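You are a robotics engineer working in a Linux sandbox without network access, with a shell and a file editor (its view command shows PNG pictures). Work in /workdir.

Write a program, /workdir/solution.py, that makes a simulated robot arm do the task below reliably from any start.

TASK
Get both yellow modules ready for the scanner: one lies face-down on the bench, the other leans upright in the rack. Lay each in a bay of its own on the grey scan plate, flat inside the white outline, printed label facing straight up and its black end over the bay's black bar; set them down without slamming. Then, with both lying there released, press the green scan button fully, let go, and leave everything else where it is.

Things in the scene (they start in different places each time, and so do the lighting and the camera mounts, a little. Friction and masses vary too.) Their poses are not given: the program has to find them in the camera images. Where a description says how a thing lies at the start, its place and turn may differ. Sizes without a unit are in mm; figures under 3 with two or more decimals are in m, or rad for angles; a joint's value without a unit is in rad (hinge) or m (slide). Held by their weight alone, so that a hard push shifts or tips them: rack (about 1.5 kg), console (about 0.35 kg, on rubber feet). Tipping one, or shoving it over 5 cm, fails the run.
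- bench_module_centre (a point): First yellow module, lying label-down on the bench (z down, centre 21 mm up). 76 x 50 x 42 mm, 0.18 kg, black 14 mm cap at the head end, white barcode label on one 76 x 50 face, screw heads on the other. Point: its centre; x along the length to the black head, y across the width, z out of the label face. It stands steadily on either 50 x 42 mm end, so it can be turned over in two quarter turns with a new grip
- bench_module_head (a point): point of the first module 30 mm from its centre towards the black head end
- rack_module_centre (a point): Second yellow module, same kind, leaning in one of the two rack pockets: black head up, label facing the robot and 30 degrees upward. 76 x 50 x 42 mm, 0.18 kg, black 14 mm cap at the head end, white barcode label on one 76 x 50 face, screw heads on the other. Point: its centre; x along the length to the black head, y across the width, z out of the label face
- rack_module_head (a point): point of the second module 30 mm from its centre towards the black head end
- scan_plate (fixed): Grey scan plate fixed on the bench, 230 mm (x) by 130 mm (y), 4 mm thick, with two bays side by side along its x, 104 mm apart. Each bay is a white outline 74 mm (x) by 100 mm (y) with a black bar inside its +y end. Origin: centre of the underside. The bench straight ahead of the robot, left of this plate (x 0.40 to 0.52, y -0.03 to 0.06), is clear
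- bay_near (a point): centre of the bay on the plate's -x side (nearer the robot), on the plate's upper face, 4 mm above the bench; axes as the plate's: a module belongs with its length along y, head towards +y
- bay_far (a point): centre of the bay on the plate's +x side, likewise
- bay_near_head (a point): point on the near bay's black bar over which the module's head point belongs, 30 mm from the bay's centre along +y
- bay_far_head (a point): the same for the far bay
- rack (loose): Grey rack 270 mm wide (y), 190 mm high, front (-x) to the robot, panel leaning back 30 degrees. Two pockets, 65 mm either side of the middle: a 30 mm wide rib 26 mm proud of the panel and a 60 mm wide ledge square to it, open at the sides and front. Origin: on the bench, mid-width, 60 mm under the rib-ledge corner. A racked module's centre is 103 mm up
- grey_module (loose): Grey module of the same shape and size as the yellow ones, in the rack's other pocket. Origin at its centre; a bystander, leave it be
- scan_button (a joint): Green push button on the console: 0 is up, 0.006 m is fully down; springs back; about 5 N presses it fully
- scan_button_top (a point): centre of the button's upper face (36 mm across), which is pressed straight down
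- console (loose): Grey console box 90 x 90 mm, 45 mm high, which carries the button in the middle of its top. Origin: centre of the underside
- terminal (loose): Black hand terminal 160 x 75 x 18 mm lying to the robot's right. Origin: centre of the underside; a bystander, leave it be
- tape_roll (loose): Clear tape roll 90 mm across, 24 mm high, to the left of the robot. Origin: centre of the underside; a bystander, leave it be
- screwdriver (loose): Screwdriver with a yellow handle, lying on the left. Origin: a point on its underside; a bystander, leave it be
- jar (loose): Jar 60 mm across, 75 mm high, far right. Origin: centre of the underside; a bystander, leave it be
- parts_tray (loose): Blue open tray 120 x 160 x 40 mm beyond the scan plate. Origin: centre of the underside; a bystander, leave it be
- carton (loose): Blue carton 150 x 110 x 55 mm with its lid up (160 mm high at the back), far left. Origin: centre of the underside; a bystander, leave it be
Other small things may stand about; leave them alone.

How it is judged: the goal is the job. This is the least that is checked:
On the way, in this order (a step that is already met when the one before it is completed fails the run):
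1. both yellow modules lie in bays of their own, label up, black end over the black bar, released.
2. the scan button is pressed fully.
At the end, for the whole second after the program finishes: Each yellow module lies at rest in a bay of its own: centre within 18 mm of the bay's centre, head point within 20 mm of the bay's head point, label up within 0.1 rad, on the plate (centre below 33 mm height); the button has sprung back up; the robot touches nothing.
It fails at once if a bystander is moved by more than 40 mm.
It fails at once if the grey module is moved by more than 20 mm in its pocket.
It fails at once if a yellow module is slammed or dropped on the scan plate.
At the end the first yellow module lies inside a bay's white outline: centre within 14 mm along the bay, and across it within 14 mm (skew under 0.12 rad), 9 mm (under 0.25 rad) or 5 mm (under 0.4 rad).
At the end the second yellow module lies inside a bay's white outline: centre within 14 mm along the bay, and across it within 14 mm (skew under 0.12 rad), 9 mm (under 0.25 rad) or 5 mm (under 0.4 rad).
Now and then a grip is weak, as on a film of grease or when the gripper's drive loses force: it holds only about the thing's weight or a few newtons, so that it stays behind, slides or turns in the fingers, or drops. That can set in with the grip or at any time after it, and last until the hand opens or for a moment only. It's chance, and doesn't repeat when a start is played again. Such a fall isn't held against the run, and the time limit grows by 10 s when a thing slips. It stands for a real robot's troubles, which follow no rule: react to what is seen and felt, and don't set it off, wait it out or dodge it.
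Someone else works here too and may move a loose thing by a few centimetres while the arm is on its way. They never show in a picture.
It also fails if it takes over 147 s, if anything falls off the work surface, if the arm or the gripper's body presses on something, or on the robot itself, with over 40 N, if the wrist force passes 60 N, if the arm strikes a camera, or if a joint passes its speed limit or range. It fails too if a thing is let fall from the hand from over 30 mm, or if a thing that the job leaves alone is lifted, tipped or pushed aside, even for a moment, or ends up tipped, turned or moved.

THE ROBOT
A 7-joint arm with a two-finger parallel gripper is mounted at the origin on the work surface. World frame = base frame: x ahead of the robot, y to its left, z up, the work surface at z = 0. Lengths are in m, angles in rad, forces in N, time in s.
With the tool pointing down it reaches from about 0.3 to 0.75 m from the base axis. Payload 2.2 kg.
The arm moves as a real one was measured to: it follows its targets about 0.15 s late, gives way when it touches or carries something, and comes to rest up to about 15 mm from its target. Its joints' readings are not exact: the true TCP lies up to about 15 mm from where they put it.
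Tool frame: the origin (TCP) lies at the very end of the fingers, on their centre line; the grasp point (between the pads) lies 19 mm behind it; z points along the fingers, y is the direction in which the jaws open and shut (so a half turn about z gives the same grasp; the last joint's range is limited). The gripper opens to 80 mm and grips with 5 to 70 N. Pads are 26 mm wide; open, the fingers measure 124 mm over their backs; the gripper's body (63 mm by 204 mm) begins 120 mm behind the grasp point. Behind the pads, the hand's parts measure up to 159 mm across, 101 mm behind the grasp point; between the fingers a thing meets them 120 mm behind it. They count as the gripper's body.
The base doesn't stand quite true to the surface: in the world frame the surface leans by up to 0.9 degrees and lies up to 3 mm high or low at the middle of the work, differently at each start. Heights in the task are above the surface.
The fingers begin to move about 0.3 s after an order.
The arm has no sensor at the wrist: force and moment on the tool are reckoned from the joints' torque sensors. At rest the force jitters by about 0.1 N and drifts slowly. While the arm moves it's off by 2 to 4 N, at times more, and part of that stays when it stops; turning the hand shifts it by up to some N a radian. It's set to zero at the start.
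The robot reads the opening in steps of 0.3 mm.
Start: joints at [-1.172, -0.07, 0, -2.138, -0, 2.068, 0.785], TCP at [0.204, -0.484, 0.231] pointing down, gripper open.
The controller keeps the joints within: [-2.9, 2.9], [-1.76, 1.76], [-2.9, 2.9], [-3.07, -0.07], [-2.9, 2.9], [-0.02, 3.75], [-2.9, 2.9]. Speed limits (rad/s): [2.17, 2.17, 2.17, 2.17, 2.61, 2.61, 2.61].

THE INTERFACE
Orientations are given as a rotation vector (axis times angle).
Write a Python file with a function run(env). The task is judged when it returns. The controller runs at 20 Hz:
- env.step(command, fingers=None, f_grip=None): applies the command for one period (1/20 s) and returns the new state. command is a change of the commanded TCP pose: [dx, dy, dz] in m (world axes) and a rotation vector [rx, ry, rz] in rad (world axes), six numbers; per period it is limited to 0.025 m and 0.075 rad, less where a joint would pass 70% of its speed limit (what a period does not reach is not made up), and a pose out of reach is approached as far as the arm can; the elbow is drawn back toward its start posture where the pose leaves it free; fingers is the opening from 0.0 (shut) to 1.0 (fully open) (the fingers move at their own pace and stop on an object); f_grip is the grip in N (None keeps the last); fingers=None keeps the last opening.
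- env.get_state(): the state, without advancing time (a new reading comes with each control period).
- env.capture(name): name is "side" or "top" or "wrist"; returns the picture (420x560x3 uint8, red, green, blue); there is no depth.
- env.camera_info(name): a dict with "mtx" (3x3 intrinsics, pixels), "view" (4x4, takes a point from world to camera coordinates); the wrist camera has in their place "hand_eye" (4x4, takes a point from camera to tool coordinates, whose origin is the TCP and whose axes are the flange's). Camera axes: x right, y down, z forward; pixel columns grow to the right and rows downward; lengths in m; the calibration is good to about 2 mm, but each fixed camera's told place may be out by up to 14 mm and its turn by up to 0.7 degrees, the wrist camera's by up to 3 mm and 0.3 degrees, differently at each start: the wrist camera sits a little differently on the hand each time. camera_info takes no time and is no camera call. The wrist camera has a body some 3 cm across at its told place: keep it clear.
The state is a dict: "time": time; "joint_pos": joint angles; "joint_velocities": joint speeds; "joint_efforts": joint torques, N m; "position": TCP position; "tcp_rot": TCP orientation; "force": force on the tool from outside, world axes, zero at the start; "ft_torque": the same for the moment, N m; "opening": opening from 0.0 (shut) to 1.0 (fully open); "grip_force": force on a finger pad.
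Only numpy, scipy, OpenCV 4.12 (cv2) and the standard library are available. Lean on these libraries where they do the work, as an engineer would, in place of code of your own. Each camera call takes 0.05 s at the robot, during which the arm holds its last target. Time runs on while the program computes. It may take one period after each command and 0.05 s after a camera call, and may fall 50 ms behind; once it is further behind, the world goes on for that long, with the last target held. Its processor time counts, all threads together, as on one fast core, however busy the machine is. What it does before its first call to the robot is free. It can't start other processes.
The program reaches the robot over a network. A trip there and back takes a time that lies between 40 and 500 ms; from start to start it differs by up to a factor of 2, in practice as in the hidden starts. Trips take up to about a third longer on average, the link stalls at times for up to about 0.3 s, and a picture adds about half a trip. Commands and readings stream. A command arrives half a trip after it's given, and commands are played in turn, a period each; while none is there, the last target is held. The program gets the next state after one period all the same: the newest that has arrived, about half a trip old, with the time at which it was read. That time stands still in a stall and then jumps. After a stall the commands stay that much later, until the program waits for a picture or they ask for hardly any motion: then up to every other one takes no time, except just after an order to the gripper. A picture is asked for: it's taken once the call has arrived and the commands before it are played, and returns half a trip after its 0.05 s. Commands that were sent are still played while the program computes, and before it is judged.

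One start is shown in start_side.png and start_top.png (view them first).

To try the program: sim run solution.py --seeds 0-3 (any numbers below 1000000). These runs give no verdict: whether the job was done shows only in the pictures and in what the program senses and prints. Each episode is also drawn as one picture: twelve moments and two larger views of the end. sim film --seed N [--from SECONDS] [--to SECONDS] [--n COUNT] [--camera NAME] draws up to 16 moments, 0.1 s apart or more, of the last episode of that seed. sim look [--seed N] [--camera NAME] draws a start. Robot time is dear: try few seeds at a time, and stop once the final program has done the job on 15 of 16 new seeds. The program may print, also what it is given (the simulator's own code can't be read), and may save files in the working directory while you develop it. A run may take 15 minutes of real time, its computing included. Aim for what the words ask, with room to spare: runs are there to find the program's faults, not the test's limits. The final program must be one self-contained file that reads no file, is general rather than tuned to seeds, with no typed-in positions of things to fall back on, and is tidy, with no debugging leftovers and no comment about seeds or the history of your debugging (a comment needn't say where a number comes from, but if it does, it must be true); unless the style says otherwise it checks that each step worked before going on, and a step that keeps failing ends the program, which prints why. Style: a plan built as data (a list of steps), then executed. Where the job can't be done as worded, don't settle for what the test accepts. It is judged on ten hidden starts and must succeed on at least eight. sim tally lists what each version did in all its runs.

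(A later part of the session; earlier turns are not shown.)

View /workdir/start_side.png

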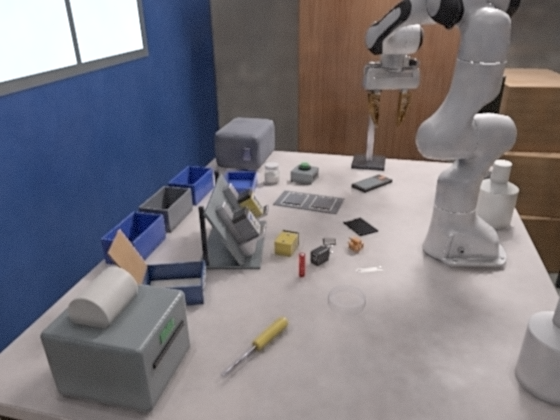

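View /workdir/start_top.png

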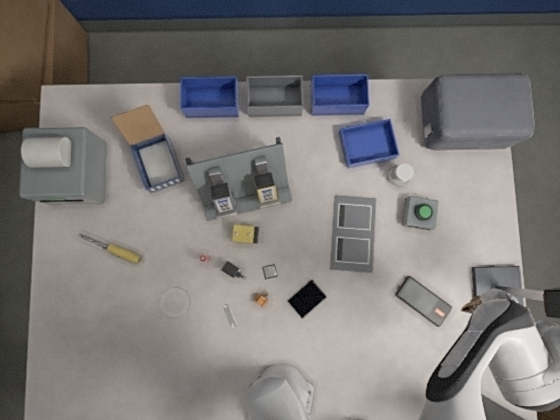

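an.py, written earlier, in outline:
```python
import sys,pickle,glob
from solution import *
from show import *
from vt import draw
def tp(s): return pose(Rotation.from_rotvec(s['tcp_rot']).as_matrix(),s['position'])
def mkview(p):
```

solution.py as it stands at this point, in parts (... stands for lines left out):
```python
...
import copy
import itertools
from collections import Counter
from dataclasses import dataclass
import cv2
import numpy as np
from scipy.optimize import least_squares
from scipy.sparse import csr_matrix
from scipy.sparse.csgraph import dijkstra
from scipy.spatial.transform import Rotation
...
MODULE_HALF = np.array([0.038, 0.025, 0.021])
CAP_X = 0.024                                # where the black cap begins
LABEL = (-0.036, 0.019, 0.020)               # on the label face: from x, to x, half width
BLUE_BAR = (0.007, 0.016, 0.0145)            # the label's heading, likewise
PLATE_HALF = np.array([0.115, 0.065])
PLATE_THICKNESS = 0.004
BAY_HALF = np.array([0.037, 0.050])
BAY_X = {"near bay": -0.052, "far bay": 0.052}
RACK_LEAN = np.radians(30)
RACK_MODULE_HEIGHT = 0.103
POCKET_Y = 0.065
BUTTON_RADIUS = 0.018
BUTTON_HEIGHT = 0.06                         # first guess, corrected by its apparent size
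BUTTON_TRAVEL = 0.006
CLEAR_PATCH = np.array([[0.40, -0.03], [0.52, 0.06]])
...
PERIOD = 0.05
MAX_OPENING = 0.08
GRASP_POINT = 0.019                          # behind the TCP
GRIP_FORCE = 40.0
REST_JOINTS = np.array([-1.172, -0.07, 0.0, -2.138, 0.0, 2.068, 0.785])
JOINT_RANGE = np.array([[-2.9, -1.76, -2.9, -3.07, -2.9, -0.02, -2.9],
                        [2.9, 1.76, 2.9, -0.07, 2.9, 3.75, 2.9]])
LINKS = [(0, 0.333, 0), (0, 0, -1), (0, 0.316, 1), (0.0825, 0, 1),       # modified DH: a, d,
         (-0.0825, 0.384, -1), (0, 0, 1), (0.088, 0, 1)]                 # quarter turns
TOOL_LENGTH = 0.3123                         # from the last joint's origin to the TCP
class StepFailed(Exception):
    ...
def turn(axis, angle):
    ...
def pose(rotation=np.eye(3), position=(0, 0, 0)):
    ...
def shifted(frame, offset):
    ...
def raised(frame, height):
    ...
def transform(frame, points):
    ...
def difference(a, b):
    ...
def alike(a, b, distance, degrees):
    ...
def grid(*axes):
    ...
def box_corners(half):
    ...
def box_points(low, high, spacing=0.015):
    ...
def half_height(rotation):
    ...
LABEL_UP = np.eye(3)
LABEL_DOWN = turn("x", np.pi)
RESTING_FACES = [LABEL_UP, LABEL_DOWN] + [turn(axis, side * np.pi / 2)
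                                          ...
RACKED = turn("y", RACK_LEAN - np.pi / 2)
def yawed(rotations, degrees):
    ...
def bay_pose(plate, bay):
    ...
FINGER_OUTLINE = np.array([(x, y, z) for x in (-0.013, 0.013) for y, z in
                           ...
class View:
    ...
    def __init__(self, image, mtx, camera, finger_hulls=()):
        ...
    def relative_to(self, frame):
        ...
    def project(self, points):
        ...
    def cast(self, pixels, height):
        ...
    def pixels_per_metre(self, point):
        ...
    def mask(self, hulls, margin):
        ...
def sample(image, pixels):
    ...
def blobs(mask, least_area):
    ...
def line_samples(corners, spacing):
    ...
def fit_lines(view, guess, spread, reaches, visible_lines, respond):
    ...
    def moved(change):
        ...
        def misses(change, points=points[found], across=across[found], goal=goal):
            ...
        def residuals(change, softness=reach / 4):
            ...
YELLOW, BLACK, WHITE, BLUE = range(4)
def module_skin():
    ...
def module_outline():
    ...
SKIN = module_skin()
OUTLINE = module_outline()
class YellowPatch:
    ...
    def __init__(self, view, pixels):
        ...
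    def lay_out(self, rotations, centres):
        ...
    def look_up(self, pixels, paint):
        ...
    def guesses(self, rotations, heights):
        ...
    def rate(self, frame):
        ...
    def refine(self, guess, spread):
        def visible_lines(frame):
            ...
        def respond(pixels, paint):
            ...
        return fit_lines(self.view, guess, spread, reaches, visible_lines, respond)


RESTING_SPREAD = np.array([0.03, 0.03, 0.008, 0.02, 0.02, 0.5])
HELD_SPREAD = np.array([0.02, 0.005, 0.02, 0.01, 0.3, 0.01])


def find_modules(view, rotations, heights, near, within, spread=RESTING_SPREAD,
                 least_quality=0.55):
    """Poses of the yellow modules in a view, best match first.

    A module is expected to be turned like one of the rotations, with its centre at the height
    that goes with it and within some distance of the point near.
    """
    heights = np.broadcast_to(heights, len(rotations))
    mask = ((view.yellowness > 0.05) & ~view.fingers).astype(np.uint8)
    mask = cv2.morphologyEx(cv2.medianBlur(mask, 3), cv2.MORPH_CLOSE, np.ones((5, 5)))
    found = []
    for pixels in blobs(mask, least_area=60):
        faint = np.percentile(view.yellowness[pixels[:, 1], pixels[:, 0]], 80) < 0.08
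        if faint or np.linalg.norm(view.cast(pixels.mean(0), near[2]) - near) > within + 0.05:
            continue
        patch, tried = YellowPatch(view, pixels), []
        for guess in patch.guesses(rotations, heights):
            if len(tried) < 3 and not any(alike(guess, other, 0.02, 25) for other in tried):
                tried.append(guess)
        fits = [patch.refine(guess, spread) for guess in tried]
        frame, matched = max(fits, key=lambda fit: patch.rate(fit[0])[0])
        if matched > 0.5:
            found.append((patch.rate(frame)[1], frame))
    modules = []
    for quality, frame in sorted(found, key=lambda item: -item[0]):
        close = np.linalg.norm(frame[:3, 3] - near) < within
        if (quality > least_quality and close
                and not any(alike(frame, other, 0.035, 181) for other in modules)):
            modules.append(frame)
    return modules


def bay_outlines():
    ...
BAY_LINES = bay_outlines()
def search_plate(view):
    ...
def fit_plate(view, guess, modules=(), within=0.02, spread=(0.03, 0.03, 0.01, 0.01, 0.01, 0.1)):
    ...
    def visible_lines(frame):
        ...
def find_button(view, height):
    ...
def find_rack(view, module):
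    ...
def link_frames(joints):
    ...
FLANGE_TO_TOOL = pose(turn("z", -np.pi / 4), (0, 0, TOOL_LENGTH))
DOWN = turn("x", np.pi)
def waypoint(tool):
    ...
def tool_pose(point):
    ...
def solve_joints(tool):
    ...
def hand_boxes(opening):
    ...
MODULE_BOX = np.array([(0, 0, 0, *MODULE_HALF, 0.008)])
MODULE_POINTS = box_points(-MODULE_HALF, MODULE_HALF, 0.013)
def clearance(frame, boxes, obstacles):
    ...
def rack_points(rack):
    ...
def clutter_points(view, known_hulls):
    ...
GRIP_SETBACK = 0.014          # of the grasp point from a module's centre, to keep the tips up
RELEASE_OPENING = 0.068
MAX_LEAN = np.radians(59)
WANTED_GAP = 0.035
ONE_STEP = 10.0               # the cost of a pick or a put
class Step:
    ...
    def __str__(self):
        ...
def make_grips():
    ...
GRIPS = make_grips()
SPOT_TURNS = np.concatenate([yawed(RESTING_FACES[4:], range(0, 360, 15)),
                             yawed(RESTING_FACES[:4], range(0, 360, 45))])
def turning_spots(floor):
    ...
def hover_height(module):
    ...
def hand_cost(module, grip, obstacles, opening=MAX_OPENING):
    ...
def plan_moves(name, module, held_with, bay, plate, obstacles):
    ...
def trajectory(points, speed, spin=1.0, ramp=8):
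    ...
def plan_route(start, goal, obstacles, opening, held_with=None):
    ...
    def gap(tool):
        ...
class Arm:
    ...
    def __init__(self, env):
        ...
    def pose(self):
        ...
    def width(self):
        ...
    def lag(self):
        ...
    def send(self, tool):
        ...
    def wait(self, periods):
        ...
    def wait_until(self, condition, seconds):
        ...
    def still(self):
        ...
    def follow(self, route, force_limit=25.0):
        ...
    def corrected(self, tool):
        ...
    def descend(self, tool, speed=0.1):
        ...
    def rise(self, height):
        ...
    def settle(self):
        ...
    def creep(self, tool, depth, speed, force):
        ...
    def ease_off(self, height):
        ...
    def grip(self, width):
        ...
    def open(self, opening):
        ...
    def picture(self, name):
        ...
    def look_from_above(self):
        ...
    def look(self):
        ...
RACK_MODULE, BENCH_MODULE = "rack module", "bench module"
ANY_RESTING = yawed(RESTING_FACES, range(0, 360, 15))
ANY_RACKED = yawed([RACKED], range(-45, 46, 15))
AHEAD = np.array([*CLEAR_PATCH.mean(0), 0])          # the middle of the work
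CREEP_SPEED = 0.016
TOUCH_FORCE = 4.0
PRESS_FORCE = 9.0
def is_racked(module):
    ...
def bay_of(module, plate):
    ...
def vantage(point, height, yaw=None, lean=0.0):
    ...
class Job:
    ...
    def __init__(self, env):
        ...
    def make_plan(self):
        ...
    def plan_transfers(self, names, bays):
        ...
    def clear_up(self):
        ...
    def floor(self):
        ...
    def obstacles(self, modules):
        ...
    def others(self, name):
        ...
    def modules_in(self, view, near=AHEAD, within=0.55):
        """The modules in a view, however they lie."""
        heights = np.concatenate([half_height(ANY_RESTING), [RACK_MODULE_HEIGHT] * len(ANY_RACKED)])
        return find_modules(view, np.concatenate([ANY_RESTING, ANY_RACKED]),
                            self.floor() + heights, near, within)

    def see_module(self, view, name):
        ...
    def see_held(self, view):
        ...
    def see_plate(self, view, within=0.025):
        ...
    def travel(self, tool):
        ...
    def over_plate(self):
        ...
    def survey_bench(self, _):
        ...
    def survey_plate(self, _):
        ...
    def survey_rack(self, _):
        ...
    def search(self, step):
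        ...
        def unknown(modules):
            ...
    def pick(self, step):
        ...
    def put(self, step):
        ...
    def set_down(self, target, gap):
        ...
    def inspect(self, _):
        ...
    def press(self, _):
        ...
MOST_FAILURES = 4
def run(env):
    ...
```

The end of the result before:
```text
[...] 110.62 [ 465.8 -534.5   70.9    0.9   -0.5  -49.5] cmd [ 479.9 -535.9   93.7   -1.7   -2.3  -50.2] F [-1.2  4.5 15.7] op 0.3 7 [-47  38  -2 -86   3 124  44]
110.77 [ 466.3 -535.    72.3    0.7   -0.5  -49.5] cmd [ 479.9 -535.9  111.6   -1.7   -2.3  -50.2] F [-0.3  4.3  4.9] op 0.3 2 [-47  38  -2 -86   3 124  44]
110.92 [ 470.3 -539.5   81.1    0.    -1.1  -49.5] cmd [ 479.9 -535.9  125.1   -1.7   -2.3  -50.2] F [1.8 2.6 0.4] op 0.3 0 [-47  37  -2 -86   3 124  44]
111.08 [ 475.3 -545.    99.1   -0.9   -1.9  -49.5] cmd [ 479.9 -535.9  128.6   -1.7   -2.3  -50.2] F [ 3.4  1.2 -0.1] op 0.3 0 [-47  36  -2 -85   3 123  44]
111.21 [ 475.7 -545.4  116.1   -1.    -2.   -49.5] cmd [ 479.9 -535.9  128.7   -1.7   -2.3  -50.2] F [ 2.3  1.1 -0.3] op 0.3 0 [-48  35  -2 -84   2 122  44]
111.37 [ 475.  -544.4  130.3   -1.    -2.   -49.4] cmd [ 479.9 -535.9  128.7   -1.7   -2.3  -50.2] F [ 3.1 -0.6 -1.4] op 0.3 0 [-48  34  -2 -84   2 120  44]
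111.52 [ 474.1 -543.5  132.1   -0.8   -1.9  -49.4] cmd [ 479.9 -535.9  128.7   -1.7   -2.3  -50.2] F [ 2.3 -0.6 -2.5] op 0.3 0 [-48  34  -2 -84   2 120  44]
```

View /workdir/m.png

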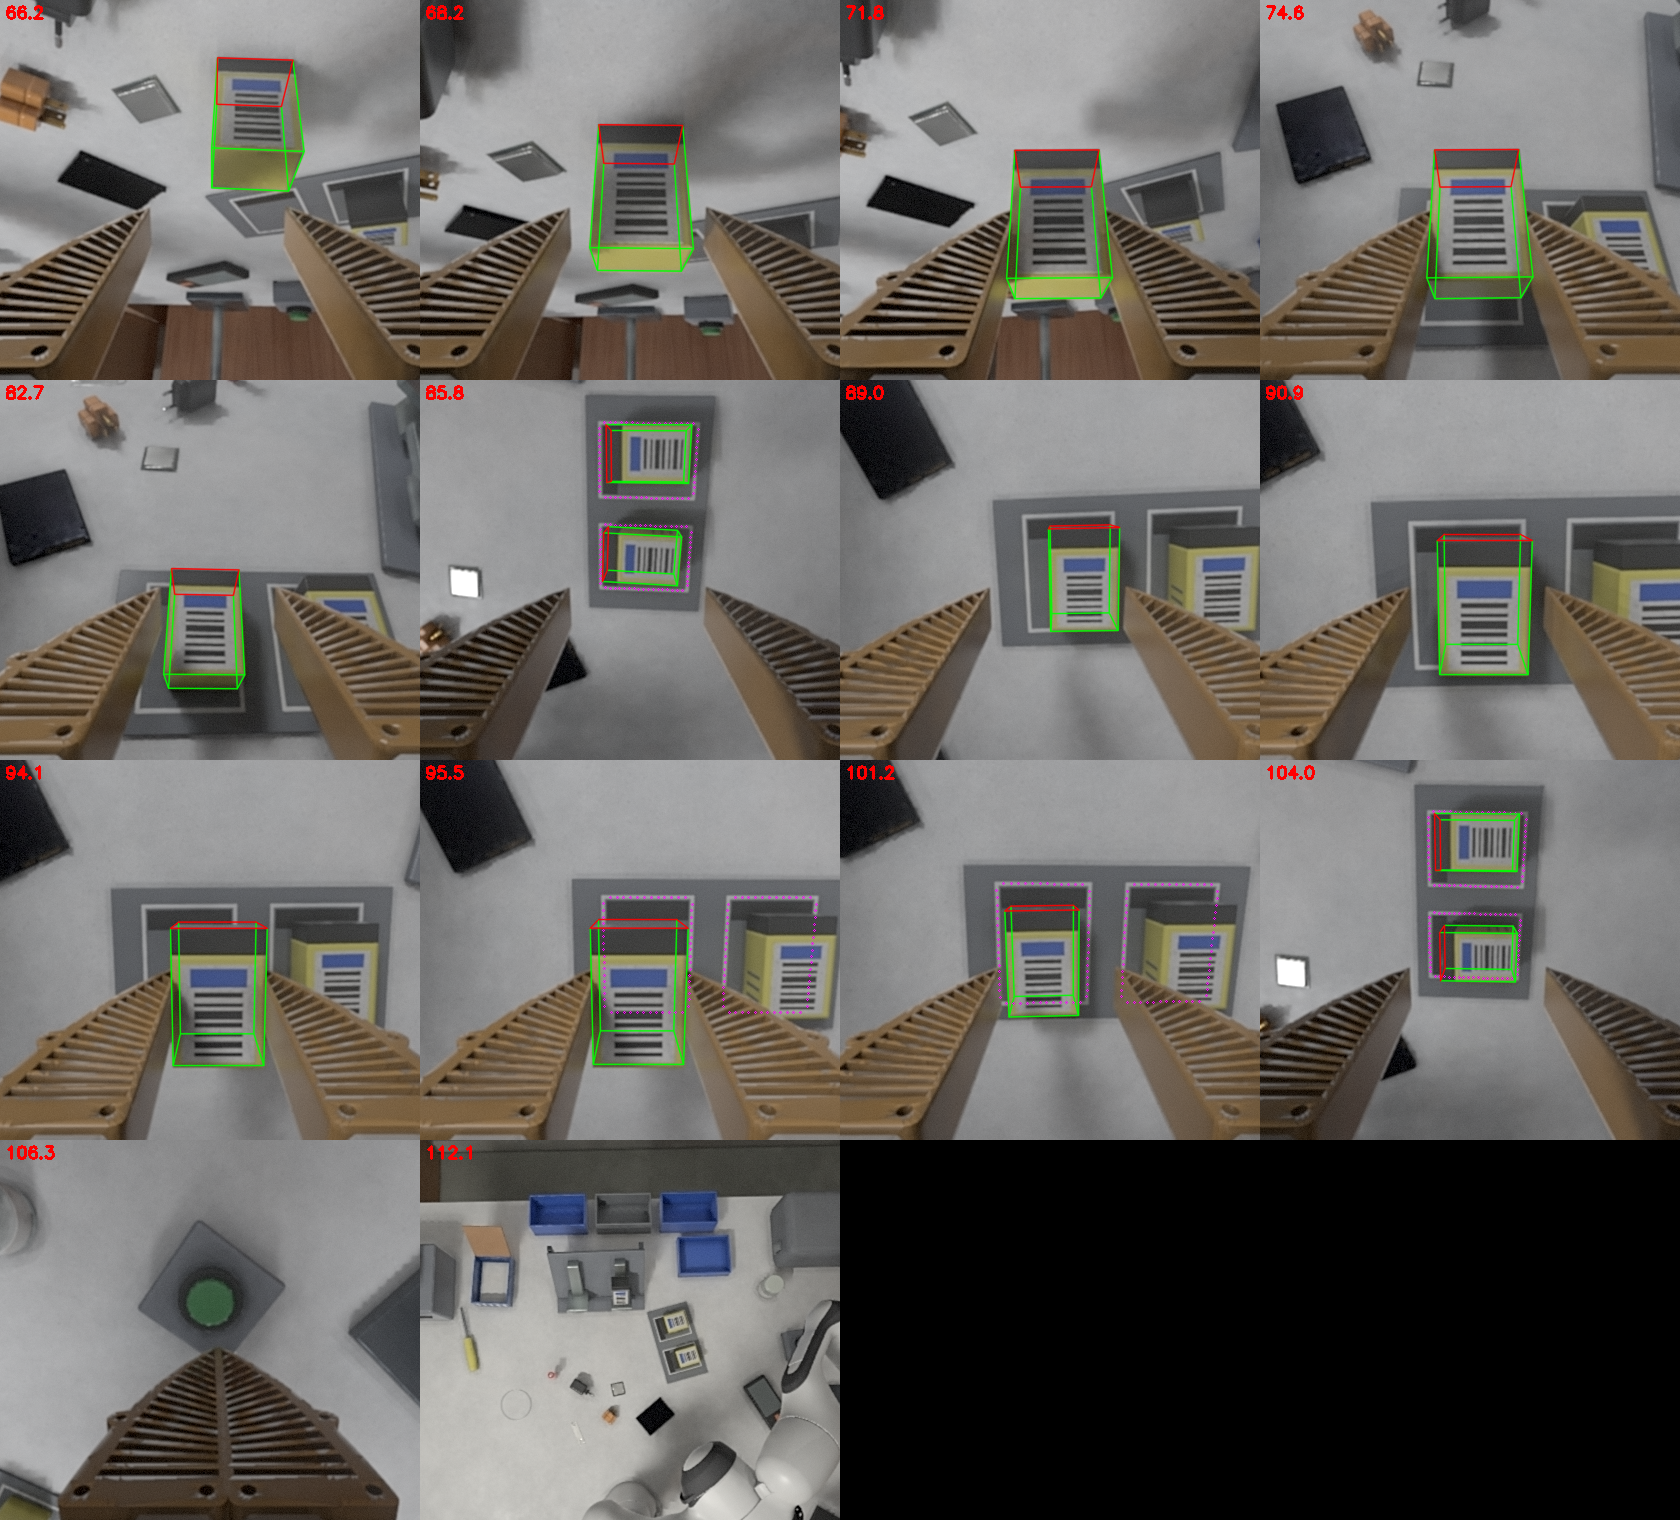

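```bash
cd /workdir; cat > fr.py <<'E'
from an import *
np.set_printoptions(precision=2,suppress=True,linewidth=220)
def jac(q):
    f=link_frames(q);ax=f[:7,:3,2];return np.vstack([np.cross(ax,f[7,:3,3]-f[:7,:3,3]).T,ax.T])
def load(fn):
    d=pickle.load(open(fn,'rb'));log=d[0]
    if len(d)==2: log=[(s,pose(Rotation.from_rotvec(r).as_matrix(),p),f) for s,p,r,f in log[:780]]
    return log
for fn in sys.argv[1:]:
    log=load(fn)
    Q=np.array([l[0]['joint_pos'] for l in log]);V=np.array([l[0]['joint_velocities'] for l in log]);t=np.array([l[0]['time'] for l in log])
    S=np.zeros_like(Q);w=.002
    for i in range(1,len(Q)): S[i]=np.clip(S[i-1]+(Q[i]-Q[i-1])/w,-1,1)
    C=np.array([l[1] for l in log])
    rest=[i for i in range(16,len(log)-1) if (np.abs(C[i]-C[i-15:i]).max()<1e-6 or (t[i]-t[i-1]>.35 and np.abs(C[i-1]-C[i-6:i]).max()<1e-6))]
    rest=[i for i in rest if i+1 not in rest and abs(log[i][0]['force'][2])<8]
    W=np.r_[1,1,1,.3,.3,.3]*1e3
    E=[];A=[]
    for i in rest:
        T=tp(log[i][0]);c=C[i-1]
        E.append(np.r_[T[:3,3]-c[:3,3],Rotation.from_matrix(T[:3,:3]@c[:3,:3].T).as_rotvec()]*W);A.append(-jac(Q[i])*S[i]*W[:,None])
    E=np.array(E);A=np.array(A)
    ok=[k for k in range(len(rest)-1) if (np.abs(V[rest[k]:rest[k+1]])/[2.17,2.17,2.17,2.17,2.61,2.61,2.61]).max()<.55]
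    dE=(E[1:]-E[:-1])[ok];dA=(A[1:]-A[:-1])[ok]
    b=np.linalg.lstsq(dA.reshape(-1,7),dE.ravel(),rcond=None)[0]
    print(fn,len(ok),'b deg',np.degrees(b),'rms before',dE.std(0),'after',(dE-dA@b).std(0))
    if len(sys.argv)<4:
      for i,e,a in zip(rest,E,A): print('  %.1f'%t[i],e,e-a@b)
E
python3 fr.py d/p1.pkl d/r_222949816.pkl
```

```text
d/p1.pkl 10 b deg [0.11 0.18 0.12 0.17 0.48 0.79 0.62] rms before [4.59 3.78 1.59 6.19 7.25 4.27] after [3.21 2.44 1.69 4.45 2.47 2.47]
  7.6 [-4.36  3.23  0.17  0.74  1.99 -2.48] [-2.02 -1.73  0.84 -3.69  0.63 -4.28]
  10.8 [-2.74 -2.04 -1.39  0.36  7.59 -2.93] [ 1.01 -2.14 -0.1   0.28  2.95 -1.22]
  13.0 [-2.37  0.85 -2.88  2.58  3.77 -4.21] [ 2.98 -0.66 -1.63  2.09 -0.89 -2.96]
  15.2 [ 3.19 -4.87 -0.43 -3.93 -4.1   4.1 ] [ 0.33 -2.09  0.1  -0.91 -1.99 -0.44]
  18.6 [-4.84 -1.83 -2.15 -2.86  7.25  5.01] [-2.9  -1.49  1.02 -0.8   2.66  1.38]
  20.8 [-5.95  0.06 -3.66  0.03  6.53  2.95] [-2.31 -1.28 -0.32  2.33  2.01 -1.87]
  23.8 [ 1.85  0.6  -0.71  2.64 -6.97 -1.46] [-1.54 -1.03 -1.96  0.83 -2.77  2.98]
  27.7 [-6.33 -1.66  0.45  2.84  3.25 -5.84] [-0.78 -1.32  1.31  2.63 -1.37 -1.36]
  32.7 [ 0.18 -3.23  0.92  3.81 -4.66 -0.77] [-3.49 -5.64  0.62  1.13 -0.03 -1.87]
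  36.1 [ 0.26 -5.78 -1.27 -7.14  4.26  4.83] [ 2.35 -2.31  0.05 -3.23  1.44  0.63]
  40.2 [-2.18 -0.   -1.72  1.61  8.66  3.62] [ 1.15  2.15 -0.67  3.71  4.55 -0.72]
  44.5 [ -2.66  -4.59  -4.7  -10.53   2.2   -1.92] [-4.27 -0.16 -3.61 -5.64  2.12  0.41]
  48.4 [ 3.12  1.6  -3.71 34.36 -0.43  6.45] [ 0.17  0.53 -2.84 33.43 -0.82  0.24]
d/r_222949816.pkl 35 b deg [0.03 0.28 0.1  0.05 0.44 0.91 0.68] rms before [5.69 3.9  5.09 6.19 7.15 2.94] after [3.2  2.37 3.19 3.84 4.28 2.76]
  3.4 [-6.01  0.52  1.32 -0.37  2.26 -4.28] [-1.22 -0.03  0.93  0.46 -1.91 -2.46]
  5.9 [-4.   -1.23 -1.6   0.55  6.66  2.77] [ 0.37 -1.09  3.2   3.32  0.62 -2.25]
  7.7 [-15.25 -11.74   0.26  -3.98  11.64  -0.21] [-12.9   -8.85   1.26  -0.46   8.75  -0.2 ]
  9.7 [-15.41 -14.68   2.85  -7.67   8.96  -2.13] [-15.99 -10.51   1.7   -3.22   8.81  -0.96]
  11.3 [-14.9  -15.01   3.06  -8.41   7.88  -1.04] [-15.76 -10.99   1.91  -4.09   7.95   0.09]
  13.2 [-8.85 -7.39 -1.67  0.82  5.52 -0.39] [-10.71 -10.08  -2.27  -2.33   8.01  -0.44]
  16.6 [-12.97  -0.82   0.56   4.08  -6.54  -4.41] [-17.37  -3.62  -1.78   0.35   0.21  -0.9 ]
  20.9 [-15.72  -9.13   6.76  -8.62   0.68  -1.43] [-12.9   -4.63   5.    -5.47  -2.23  -0.25]
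  22.7 [-5.72 -6.54  1.29 -2.52 -6.97 -0.32] [-9.   -9.01  2.34 -4.62 -3.48 -0.8 ]
  24.9 [-10.27  -9.61   5.52 -10.18  -8.58  -2.29] [-15.3   -7.67   1.65  -8.14  -2.7   -0.76]
  26.7 [-16.27  -7.04   6.17  -6.86   1.57   1.1 ] [-11.99  -6.4    5.65  -6.27  -1.92   3.53]
  28.3 [-15.17  -5.62   6.14  -3.58   2.63   0.76] [-12.13  -5.21   5.15  -4.51  -0.43   0.21]
  30.2 [-7.51 -9.81  1.47 -9.6  -5.3  -2.28] [-10.55  -8.62   2.19  -7.92  -3.01  -6.73]
  31.7 [-10.01  -8.8    1.56  -9.    -6.34   5.39] [-15.02  -6.24  -2.67  -6.43  -1.32   0.22]
  35.6 [-16.47  -7.21   6.15  -4.91   2.65   2.38] [-12.71  -7.57   5.32  -3.95  -1.5   -3.01]
  37.5 [ -6.71 -11.34   4.08  -9.89  -6.75   0.09] [-10.   -11.19   5.38  -8.05  -4.5   -6.05]
  40.4 [-8.06 -8.1   0.93 -4.47 -4.99  1.64] [-12.26 -13.17  -0.9   -7.59  -4.38  -4.87]
  42.2 [-13.19 -12.59   7.95  -6.81  -5.07  -3.16] [-13.07  -9.09   3.02  -3.53  -2.06  -0.14]
  43.9 [-13.83 -12.79   8.05  -5.98  -4.67  -3.64] [-13.52  -9.34   3.34  -2.77  -1.95  -0.54]
  45.7 [-6.11 -4.85 -1.9  -0.89 -6.7  -0.45] [-9.3  -8.49  0.96 -3.3  -2.75 -2.12]
  48.6 [-11.26  -9.29  -1.06 -16.11   1.57  -2.41] [-14.1   -6.21  -1.11 -13.1    2.56   0.72]
  51.3 [-11.38  -5.83  -3.06  -8.26   6.36  -1.36] [-10.73  -6.56  -2.01 -10.63   2.52   3.08]
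  54.9 [-13.71  -4.58   5.94  -7.11   3.52   1.39] [-11.96  -8.17   2.66 -11.01   1.38   0.5 ]
  56.9 [ -4.27  -8.83   0.76 -12.44  -4.47  -1.1 ] [-7.16 -4.44  3.29 -9.22 -1.66  0.88]
  60.2 [-5.9  -6.26  3.55  0.59  3.62  3.31] [-10.21  -7.96   4.52  -1.21   6.82   0.47]
  63.0 [-12.43 -10.72   0.71 -18.09   3.48  -1.35] [-14.37  -5.63   0.93 -13.7    3.66   2.06]
  66.3 [-10.4   -3.52  -1.82   0.52   1.71   1.83] [-12.48  -8.6   -0.69  -5.25   2.09  -0.87]
  68.2 [-14.09  -8.43   6.7   -8.7    5.1   -0.48] [-10.2   -6.76   3.31  -6.96   0.78   0.29]
  69.9 [-10.08  -9.77   8.74 -11.89   2.66   1.73] [-10.4   -6.71   3.84  -8.21  -0.02  -1.45]
  71.8 [-3.7  -5.57 -2.14 -6.66 -4.59  0.65] [-8.01 -8.21  0.68 -8.04 -0.13 -0.83]
  74.7 [ -6.75  -9.03  -3.69 -15.01  -6.6   -3.37] [-8.11 -3.19 -3.29 -8.76 -6.75 -0.67]
  77.2 [-10.87  -3.41   4.28  -6.64  -7.24   1.37] [-10.2   -6.91  -0.53 -11.33  -5.3   -0.56]
  81.0 [-11.34  -2.85   9.38  -6.04  -6.38   1.65] [-10.34  -6.11   4.85 -10.5   -4.94  -0.36]
  82.8 [ -3.62  -7.46   1.4  -10.06 -10.29  -0.51] [-7.74 -5.16  4.64 -8.93 -5.48  0.52]
  85.8 [-11.04  -3.2    3.5    4.51  13.82   3.32] [-6.42 -5.85  6.6   0.15  9.15  1.75]
  89.1 [-15.46  -7.54   6.32 -11.02   3.6   -1.35] [-12.21  -8.44   4.86 -10.78   0.17   0.01]
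  90.9 [-16.84  -7.96   5.88 -10.84   2.35  -1.25] [-13.13  -9.81   5.07 -11.4   -1.43  -0.25]
  92.4 [-16.37  -7.07   7.16 -11.9    1.09  -0.91] [-12.55  -8.62   6.29 -12.58  -2.7    0.28]
  94.2 [ -6.14  -7.1    1.1  -11.31  -6.17   1.42] [-8.61 -4.43  2.59 -8.4  -4.4   3.49]
  95.5 [-9.26 -3.26  0.59 -2.71 -1.24  2.62] [-13.94  -3.09   1.22  -2.34   2.27   7.49]
  99.5 [-16.53  -3.72   7.82  -4.8   -0.5    1.95] [-13.48  -4.62   6.71  -7.12  -2.84   0.98]
  101.2 [-5.34 -7.08  3.68 -7.58 -8.66  2.83] [-8.22 -5.43  4.83 -7.47 -5.33  1.88]
  104.1 [-4.12 -4.2   0.75  0.58  3.03  4.05] [-7.89 -3.46  2.23 -0.2   6.54  2.4 ]
  106.4 [-11.08  -7.8    4.1    0.77   6.21   5.74] [-12.57  -1.86  -0.26   6.64   8.31   1.26]
```

```bash
cd /workdir; cat > fr2.py <<'E'
from an import *
np.set_printoptions(precision=2,suppress=True,linewidth=220)
def jac(q,back=0):
    f=link_frames(q);ax=f[:7,:3,2];return np.vstack([np.cross(ax,f[7,:3,3]-back*f[7,:3,2]-f[:7,:3,3]).T,ax.T])
def load(fn):
    d=pickle.load(open(fn,'rb'));log=d[0]
    if len(d)==2: log=[(s,pose(Rotation.from_rotvec(r).as_matrix(),p),f) for s,p,r,f in log[:780]]
    return log
W=np.r_[1,1,1,.3,.3,.3]*1e3
def prep(fn,w):
    log=load(fn)
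    Q=np.array([l[0]['joint_pos'] for l in log]);V=np.array([l[0]['joint_velocities'] for l in log]);t=np.array([l[0]['time'] for l in log])
    S=np.zeros_like(Q)
    for i in range(1,len(Q)): S[i]=np.clip(S[i-1]+(Q[i]-Q[i-1])/w,-1,1)
    C=np.array([l[1] for l in log])
    rest=[i for i in range(16,len(log)-1) if (np.abs(C[i]-C[i-15:i]).max()<1e-6 or (t[i]-t[i-1]>.35 and np.abs(C[i-1]-C[i-6:i]).max()<1e-6))]
    rest=[i for i in rest if i+1 not in rest and abs(log[i][0]['force'][2])<8]
    E=[]
    for i in rest:
        T=tp(log[i][0]);c=C[i-1]
        E.append(np.r_[T[:3,3]-c[:3,3],Rotation.from_matrix(T[:3,:3]@c[:3,:3].T).as_rotvec()]*W)
    ok=[k for k in range(len(rest)-1) if (np.abs(V[rest[k]:rest[k+1]])/[2.17,2.17,2.17,2.17,2.61,2.61,2.61]).max()<.55]
    return np.array(E),Q[rest],S[rest],ok,np.array([log[i][0]['grip_force']>20 for i in rest])
if __name__=='__main__':
 for fn in sys.argv[1:]:
  for w in (.0005,.002,.005,.01):
    E,Q,S,ok,H=prep(fn,w)
    for name,back,kx in [('joint',0,0),('hyb-flange',.205,1),('hyb-tcp',0,1)]:
        A=[]
        for q,s,h in zip(Q,S,H):
            J=jac(q);Jb=jac(q,back)
            K=kx*Jb.T@np.diag([750]*3+[15]*3)@Jb+np.diag([40,30,50,25,35,25,10])
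            G=J@np.linalg.inv(K)
            A.append(np.c_[-G*s,-G@J[2]*h]*W[:,None])
        A=np.array(A);dE=(E[1:]-E[:-1])[ok];dA=(A[1:]-A[:-1])[ok]
        b=np.linalg.lstsq(dA.reshape(-1,8),dE.ravel(),rcond=None)[0]
        print(fn,w,name,b,'after',(dE-dA@b).std(0))
E
python3 fr2.py d/p1.pkl d/r_222949816.pkl
```

```text
d/p1.pkl 0.0005 joint [0.08 0.13 0.12 0.08 0.29 0.32 0.11 0.  ] after [2.93 2.47 1.71 4.48 2.51 2.48]
d/p1.pkl 0.0005 hyb-flange [0.56 0.49 0.96 0.53 0.44 0.75 0.27 0.  ] after [2.28 2.33 2.39 3.74 1.67 2.81]
d/p1.pkl 0.0005 hyb-tcp [0.71 0.35 0.64 0.37 0.53 1.27 0.28 0.  ] after [2.64 3.1  3.3  3.46 1.37 2.61]
d/p1.pkl 0.002 joint [0.08 0.09 0.11 0.07 0.3  0.34 0.11 0.  ] after [3.21 2.44 1.69 4.45 2.47 2.47]
d/p1.pkl 0.002 hyb-flange [0.54 0.34 0.95 0.54 0.43 0.74 0.28 0.  ] after [2.49 2.27 2.64 3.83 1.57 2.79]
d/p1.pkl 0.002 hyb-tcp [0.72 0.33 0.65 0.25 0.52 1.25 0.28 0.  ] after [2.82 3.12 3.54 3.53 1.27 2.55]
d/p1.pkl 0.005 joint [0.08 0.08 0.11 0.07 0.31 0.34 0.11 0.  ] after [3.17 2.43 1.85 4.49 2.4  2.46]
d/p1.pkl 0.005 hyb-flange [0.54 0.33 0.96 0.6  0.44 0.74 0.28 0.  ] after [2.47 2.25 2.67 3.82 1.66 2.79]
d/p1.pkl 0.005 hyb-tcp [0.72 0.31 0.66 0.29 0.51 1.25 0.29 0.  ] after [2.83 3.12 3.55 3.5  1.35 2.55]
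d/p1.pkl 0.01 joint [0.08 0.07 0.11 0.07 0.31 0.34 0.11 0.  ] after [3.07 2.47 1.97 4.53 2.33 2.44]
d/p1.pkl 0.01 hyb-flange [0.54 0.33 0.99 0.66 0.44 0.75 0.29 0.  ] after [2.39 2.26 2.67 3.8  1.76 2.76]
d/p1.pkl 0.01 hyb-tcp [0.72 0.29 0.69 0.37 0.51 1.25 0.29 0.  ] after [2.81 3.13 3.51 3.44 1.47 2.54]
d/r_222949816.pkl 0.0005 joint [0.05 0.18 0.1  0.07 0.29 0.39 0.13 0.18] after [2.99 2.27 2.83 3.77 4.23 2.27]
d/r_222949816.pkl 0.0005 hyb-flange [0.47 0.97 0.16 0.42 0.52 0.78 0.28 1.82] after [1.52 1.54 1.95 3.44 4.43 2.14]
d/r_222949816.pkl 0.0005 hyb-tcp [ 0.5   0.85 -0.36  0.71  0.58  1.35  0.28  1.32] after [2.48 2.98 2.47 3.58 4.37 2.26]
d/r_222949816.pkl 0.002 joint [0.02 0.14 0.08 0.03 0.28 0.41 0.12 0.16] after [3.11 2.33 2.84 3.81 4.23 2.8 ]
d/r_222949816.pkl 0.002 hyb-flange [0.09 0.95 0.3  0.39 0.52 0.79 0.27 1.59] after [1.59 1.76 1.92 3.56 4.43 2.5 ]
d/r_222949816.pkl 0.002 hyb-tcp [ 0.21  0.97 -0.39  0.53  0.57  1.33  0.26  1.12] after [2.81 3.09 2.5  3.64 4.22 2.57]
d/r_222949816.pkl 0.005 joint [0.02 0.13 0.04 0.01 0.31 0.4  0.12 0.15] after [3.17 2.5  2.88 4.03 4.25 2.65]
d/r_222949816.pkl 0.005 hyb-flange [-0.18  0.89  0.28  0.39  0.54  0.77  0.27  1.26] after [1.69 2.09 1.94 3.95 4.44 2.41]
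d/r_222949816.pkl 0.005 hyb-tcp [ 0.    1.01 -0.23  0.51  0.6   1.29  0.26  0.91] after [3.   3.23 2.51 3.94 4.14 2.39]
d/r_222949816.pkl 0.01 joint [-0.01  0.13  0.02  0.01  0.31  0.4   0.12  0.15] after [3.32 2.59 2.86 4.23 4.25 2.5 ]
d/r_222949816.pkl 0.01 hyb-flange [-0.29  1.04  0.13  0.41  0.53  0.76  0.27  0.83] after [1.88 2.17 1.96 4.11 4.41 2.37]
d/r_222949816.pkl 0.01 hyb-tcp [-0.06  1.06 -0.42  0.61  0.57  1.28  0.26  0.75] after [3.08 3.25 2.64 4.15 4.04 2.34]
```

```bash
cd /workdir; cat > dbg.py <<'E'
from an import *
np.set_printoptions(precision=2,suppress=True,linewidth=220)
log,pics,marks=pickle.load(open('d/r_222949816.pkl','rb'))
out=[]
for p in pics:
    if p[0]!='wrist':continue
    v0=mkview(p)
    for name,cam,a,k,r,dt in p[4]:
        if name!='find_modules' or len(a[0])!=1: continue
        v=copy.copy(v0);v.camera=cam
        mask = ((v.yellowness > 0.05) & ~v.fingers).astype(np.uint8)
        mask = cv2.morphologyEx(cv2.medianBlur(mask, 3), cv2.MORPH_CLOSE, np.ones((5, 5)))
        px=min(blobs(mask,60),key=lambda b:np.linalg.norm(b.mean(0)-v.project(a[2])))
        P=YellowPatch(v,px);g=P.guesses(a[0],np.array([a[1]]))[0];f,m=P.refine(g,a[4] if len(a)>4 else RESTING_SPREAD)
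        print('%.1f q %.2f m %.2f lvl %.2f'%(p[2]['time'],P.rate(f)[1],m,np.percentile(v.yellowness[px[:,1],px[:,0]],80)))
        if round(p[2]['time'],1) in(16.4,48.5,56.8,62.9,71.8,66.2,13.2):
            o=np.repeat(np.clip(v.yellowness*700+40,0,255).astype(np.uint8)[...,None],3,2);draw(o,v,f);out.append(o[40:340,180:420])
montage(out,4,scale=1.7)
# plate visibility versus hover offset
p=[p for p in pics if abs(p[2]['time']-74.6)<.1][0];pl=[c for c in p[4] if c[0]=='fit_plate'][0][2][0]
g=[x for x in GRIPS if alike(np.linalg.inv(x),pose(Rotation.from_euler('yxz',[-135,0,180],degrees=True).as_matrix(),(0,0,0)),.02,3)][0]
for bay,other in(('near bay','far bay'),('far bay','near bay')):
  for back,up in [(0,0),(.03,0),(.05,.01),(.07,.02),(.09,.02)]:
    m=shifted(bay_pose(pl,bay),-back*pl[:3,1]+(0,0,.061+up));T=m@g
    v=View(p[1],p[3]['mtx'],T@p[3]['hand_eye'],[transform(T,(FINGER_OUTLINE+(0,.024,0))*(1,sd,1)) for sd in (1,-1)])
    sh=~(v.fingers|v.mask([transform(x,box_corners(MODULE_HALF)) for x in(m,bay_pose(pl,other))],4));sh[:,:3]=sh[:,-3:]=0
    k=sample(sh,v.project(transform(pl,BAY_LINES[0]))[None])[0]>.9
    print(bay,back,up,'along-y lines',(k&(BAY_LINES[2]%2==0)).sum(),'along-x lines',(k&(BAY_LINES[2]%2==1)).sum())
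E
python3 dbg.py; cat > ns2.py <<'E'
from fr2 import *
q0=REST_JOINTS
log=load('d/r_222949816.pkl')
Q=np.array([l[0]['joint_pos'] for l in log]);V=np.array([l[0]['joint_velocities'] for l in log]);C=np.array([l[1] for l in log])
rows=[]
for lg in (log,load('d/p1.pkl')):
  Q=np.array([l[0]['joint_pos'] for l in lg]);t=np.array([l[0]['time'] for l in lg]);C=np.array([l[1] for l in lg])
  for i in range(20,len(lg)-6,3):
    if np.abs(C[i-16:i]-C[i]).max()<.02 and .2<t[i+5]-t[i]<.3:
        n=np.linalg.svd(jac(Q[i]))[2][-1];n*=np.sign(n[2])
        rows.append((n*(q0-Q[i]),n@(Q[i+5]-Q[i])/(t[i+5]-t[i])))
A=np.array([r[0] for r in rows]);b=np.array([r[1] for r in rows])
print(len(b),b.std())
for cols in ([0,1,2,3,4,5,6],[2,4,6],[2,4],[2]):
    x=np.linalg.lstsq(A[:,cols],b,rcond=None)[0];print(cols,x,(A[:,cols]@x-b).std())
E
python3 ns2.py
```

View /workdir/m.png

```text
7.7 q 0.94 m 0.83 lvl 0.23
9.6 q 0.96 m 0.92 lvl 0.25
13.2 q 0.94 m 0.86 lvl 0.22
16.4 q 0.80 m 0.89 lvl 0.24
22.7 q 0.97 m 0.79 lvl 0.26
24.8 q 0.90 m 0.76 lvl 0.27
26.6 q 0.95 m 0.79 lvl 0.29
30.1 q 0.99 m 0.91 lvl 0.29
31.7 q 0.96 m 0.90 lvl 0.29
37.4 q 0.96 m 0.71 lvl 0.27
40.3 q 0.96 m 1.00 lvl 0.27
42.1 q 0.97 m 0.97 lvl 0.29
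45.6 q 0.96 m 0.87 lvl 0.29
48.5 q 0.69 m 0.81 lvl 0.33
56.8 q 0.72 m 0.74 lvl 0.31
62.9 q 0.72 m 0.45 lvl 0.31
66.2 q 0.90 m 0.89 lvl 0.25
68.2 q 0.94 m 0.93 lvl 0.33
71.8 q 0.93 m 0.87 lvl 0.19
74.6 q 0.81 m 0.69 lvl 0.24
82.7 q 0.93 m 0.94 lvl 0.25
85.8 q 0.89 m 0.79 lvl 0.23
85.8 q 0.87 m 0.79 lvl 0.22
89.0 q 0.93 m 0.69 lvl 0.25
90.9 q 0.93 m 0.73 lvl 0.28
94.1 q 0.95 m 0.61 lvl 0.28
95.5 q 0.93 m 0.63 lvl 0.28
101.2 q 0.92 m 0.69 lvl 0.26
104.0 q 0.89 m 0.79 lvl 0.23
104.0 q 0.89 m 0.75 lvl 0.22
near bay 0 0 along-y lines 3 along-x lines 13
near bay 0.03 0 along-y lines 4 along-x lines 2
near bay 0.05 0.01 along-y lines 7 along-x lines 2
near bay 0.07 0.02 along-y lines 11 along-x lines 2
near bay 0.09 0.02 along-y lines 16 along-x lines 17
far bay 0 0 along-y lines 3 along-x lines 14
far bay 0.03 0 along-y lines 5 along-x lines 2
far bay 0.05 0.01 along-y lines 9 along-x lines 2
far bay 0.07 0.02 along-y lines 13 along-x lines 2
far bay 0.09 0.02 along-y lines 17 along-x lines 20
246 0.10743199318010126
[0, 1, 2, 3, 4, 5, 6] [ 0.01 -0.61  0.63  0.73  0.44  0.14  0.01] 0.02780486905590675
[2, 4, 6] [0.6  0.43 0.04] 0.03027403868644049
[2, 4] [0.6  0.47] 0.02962828267336881
[2] [0.63] 0.06377072665856176
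```

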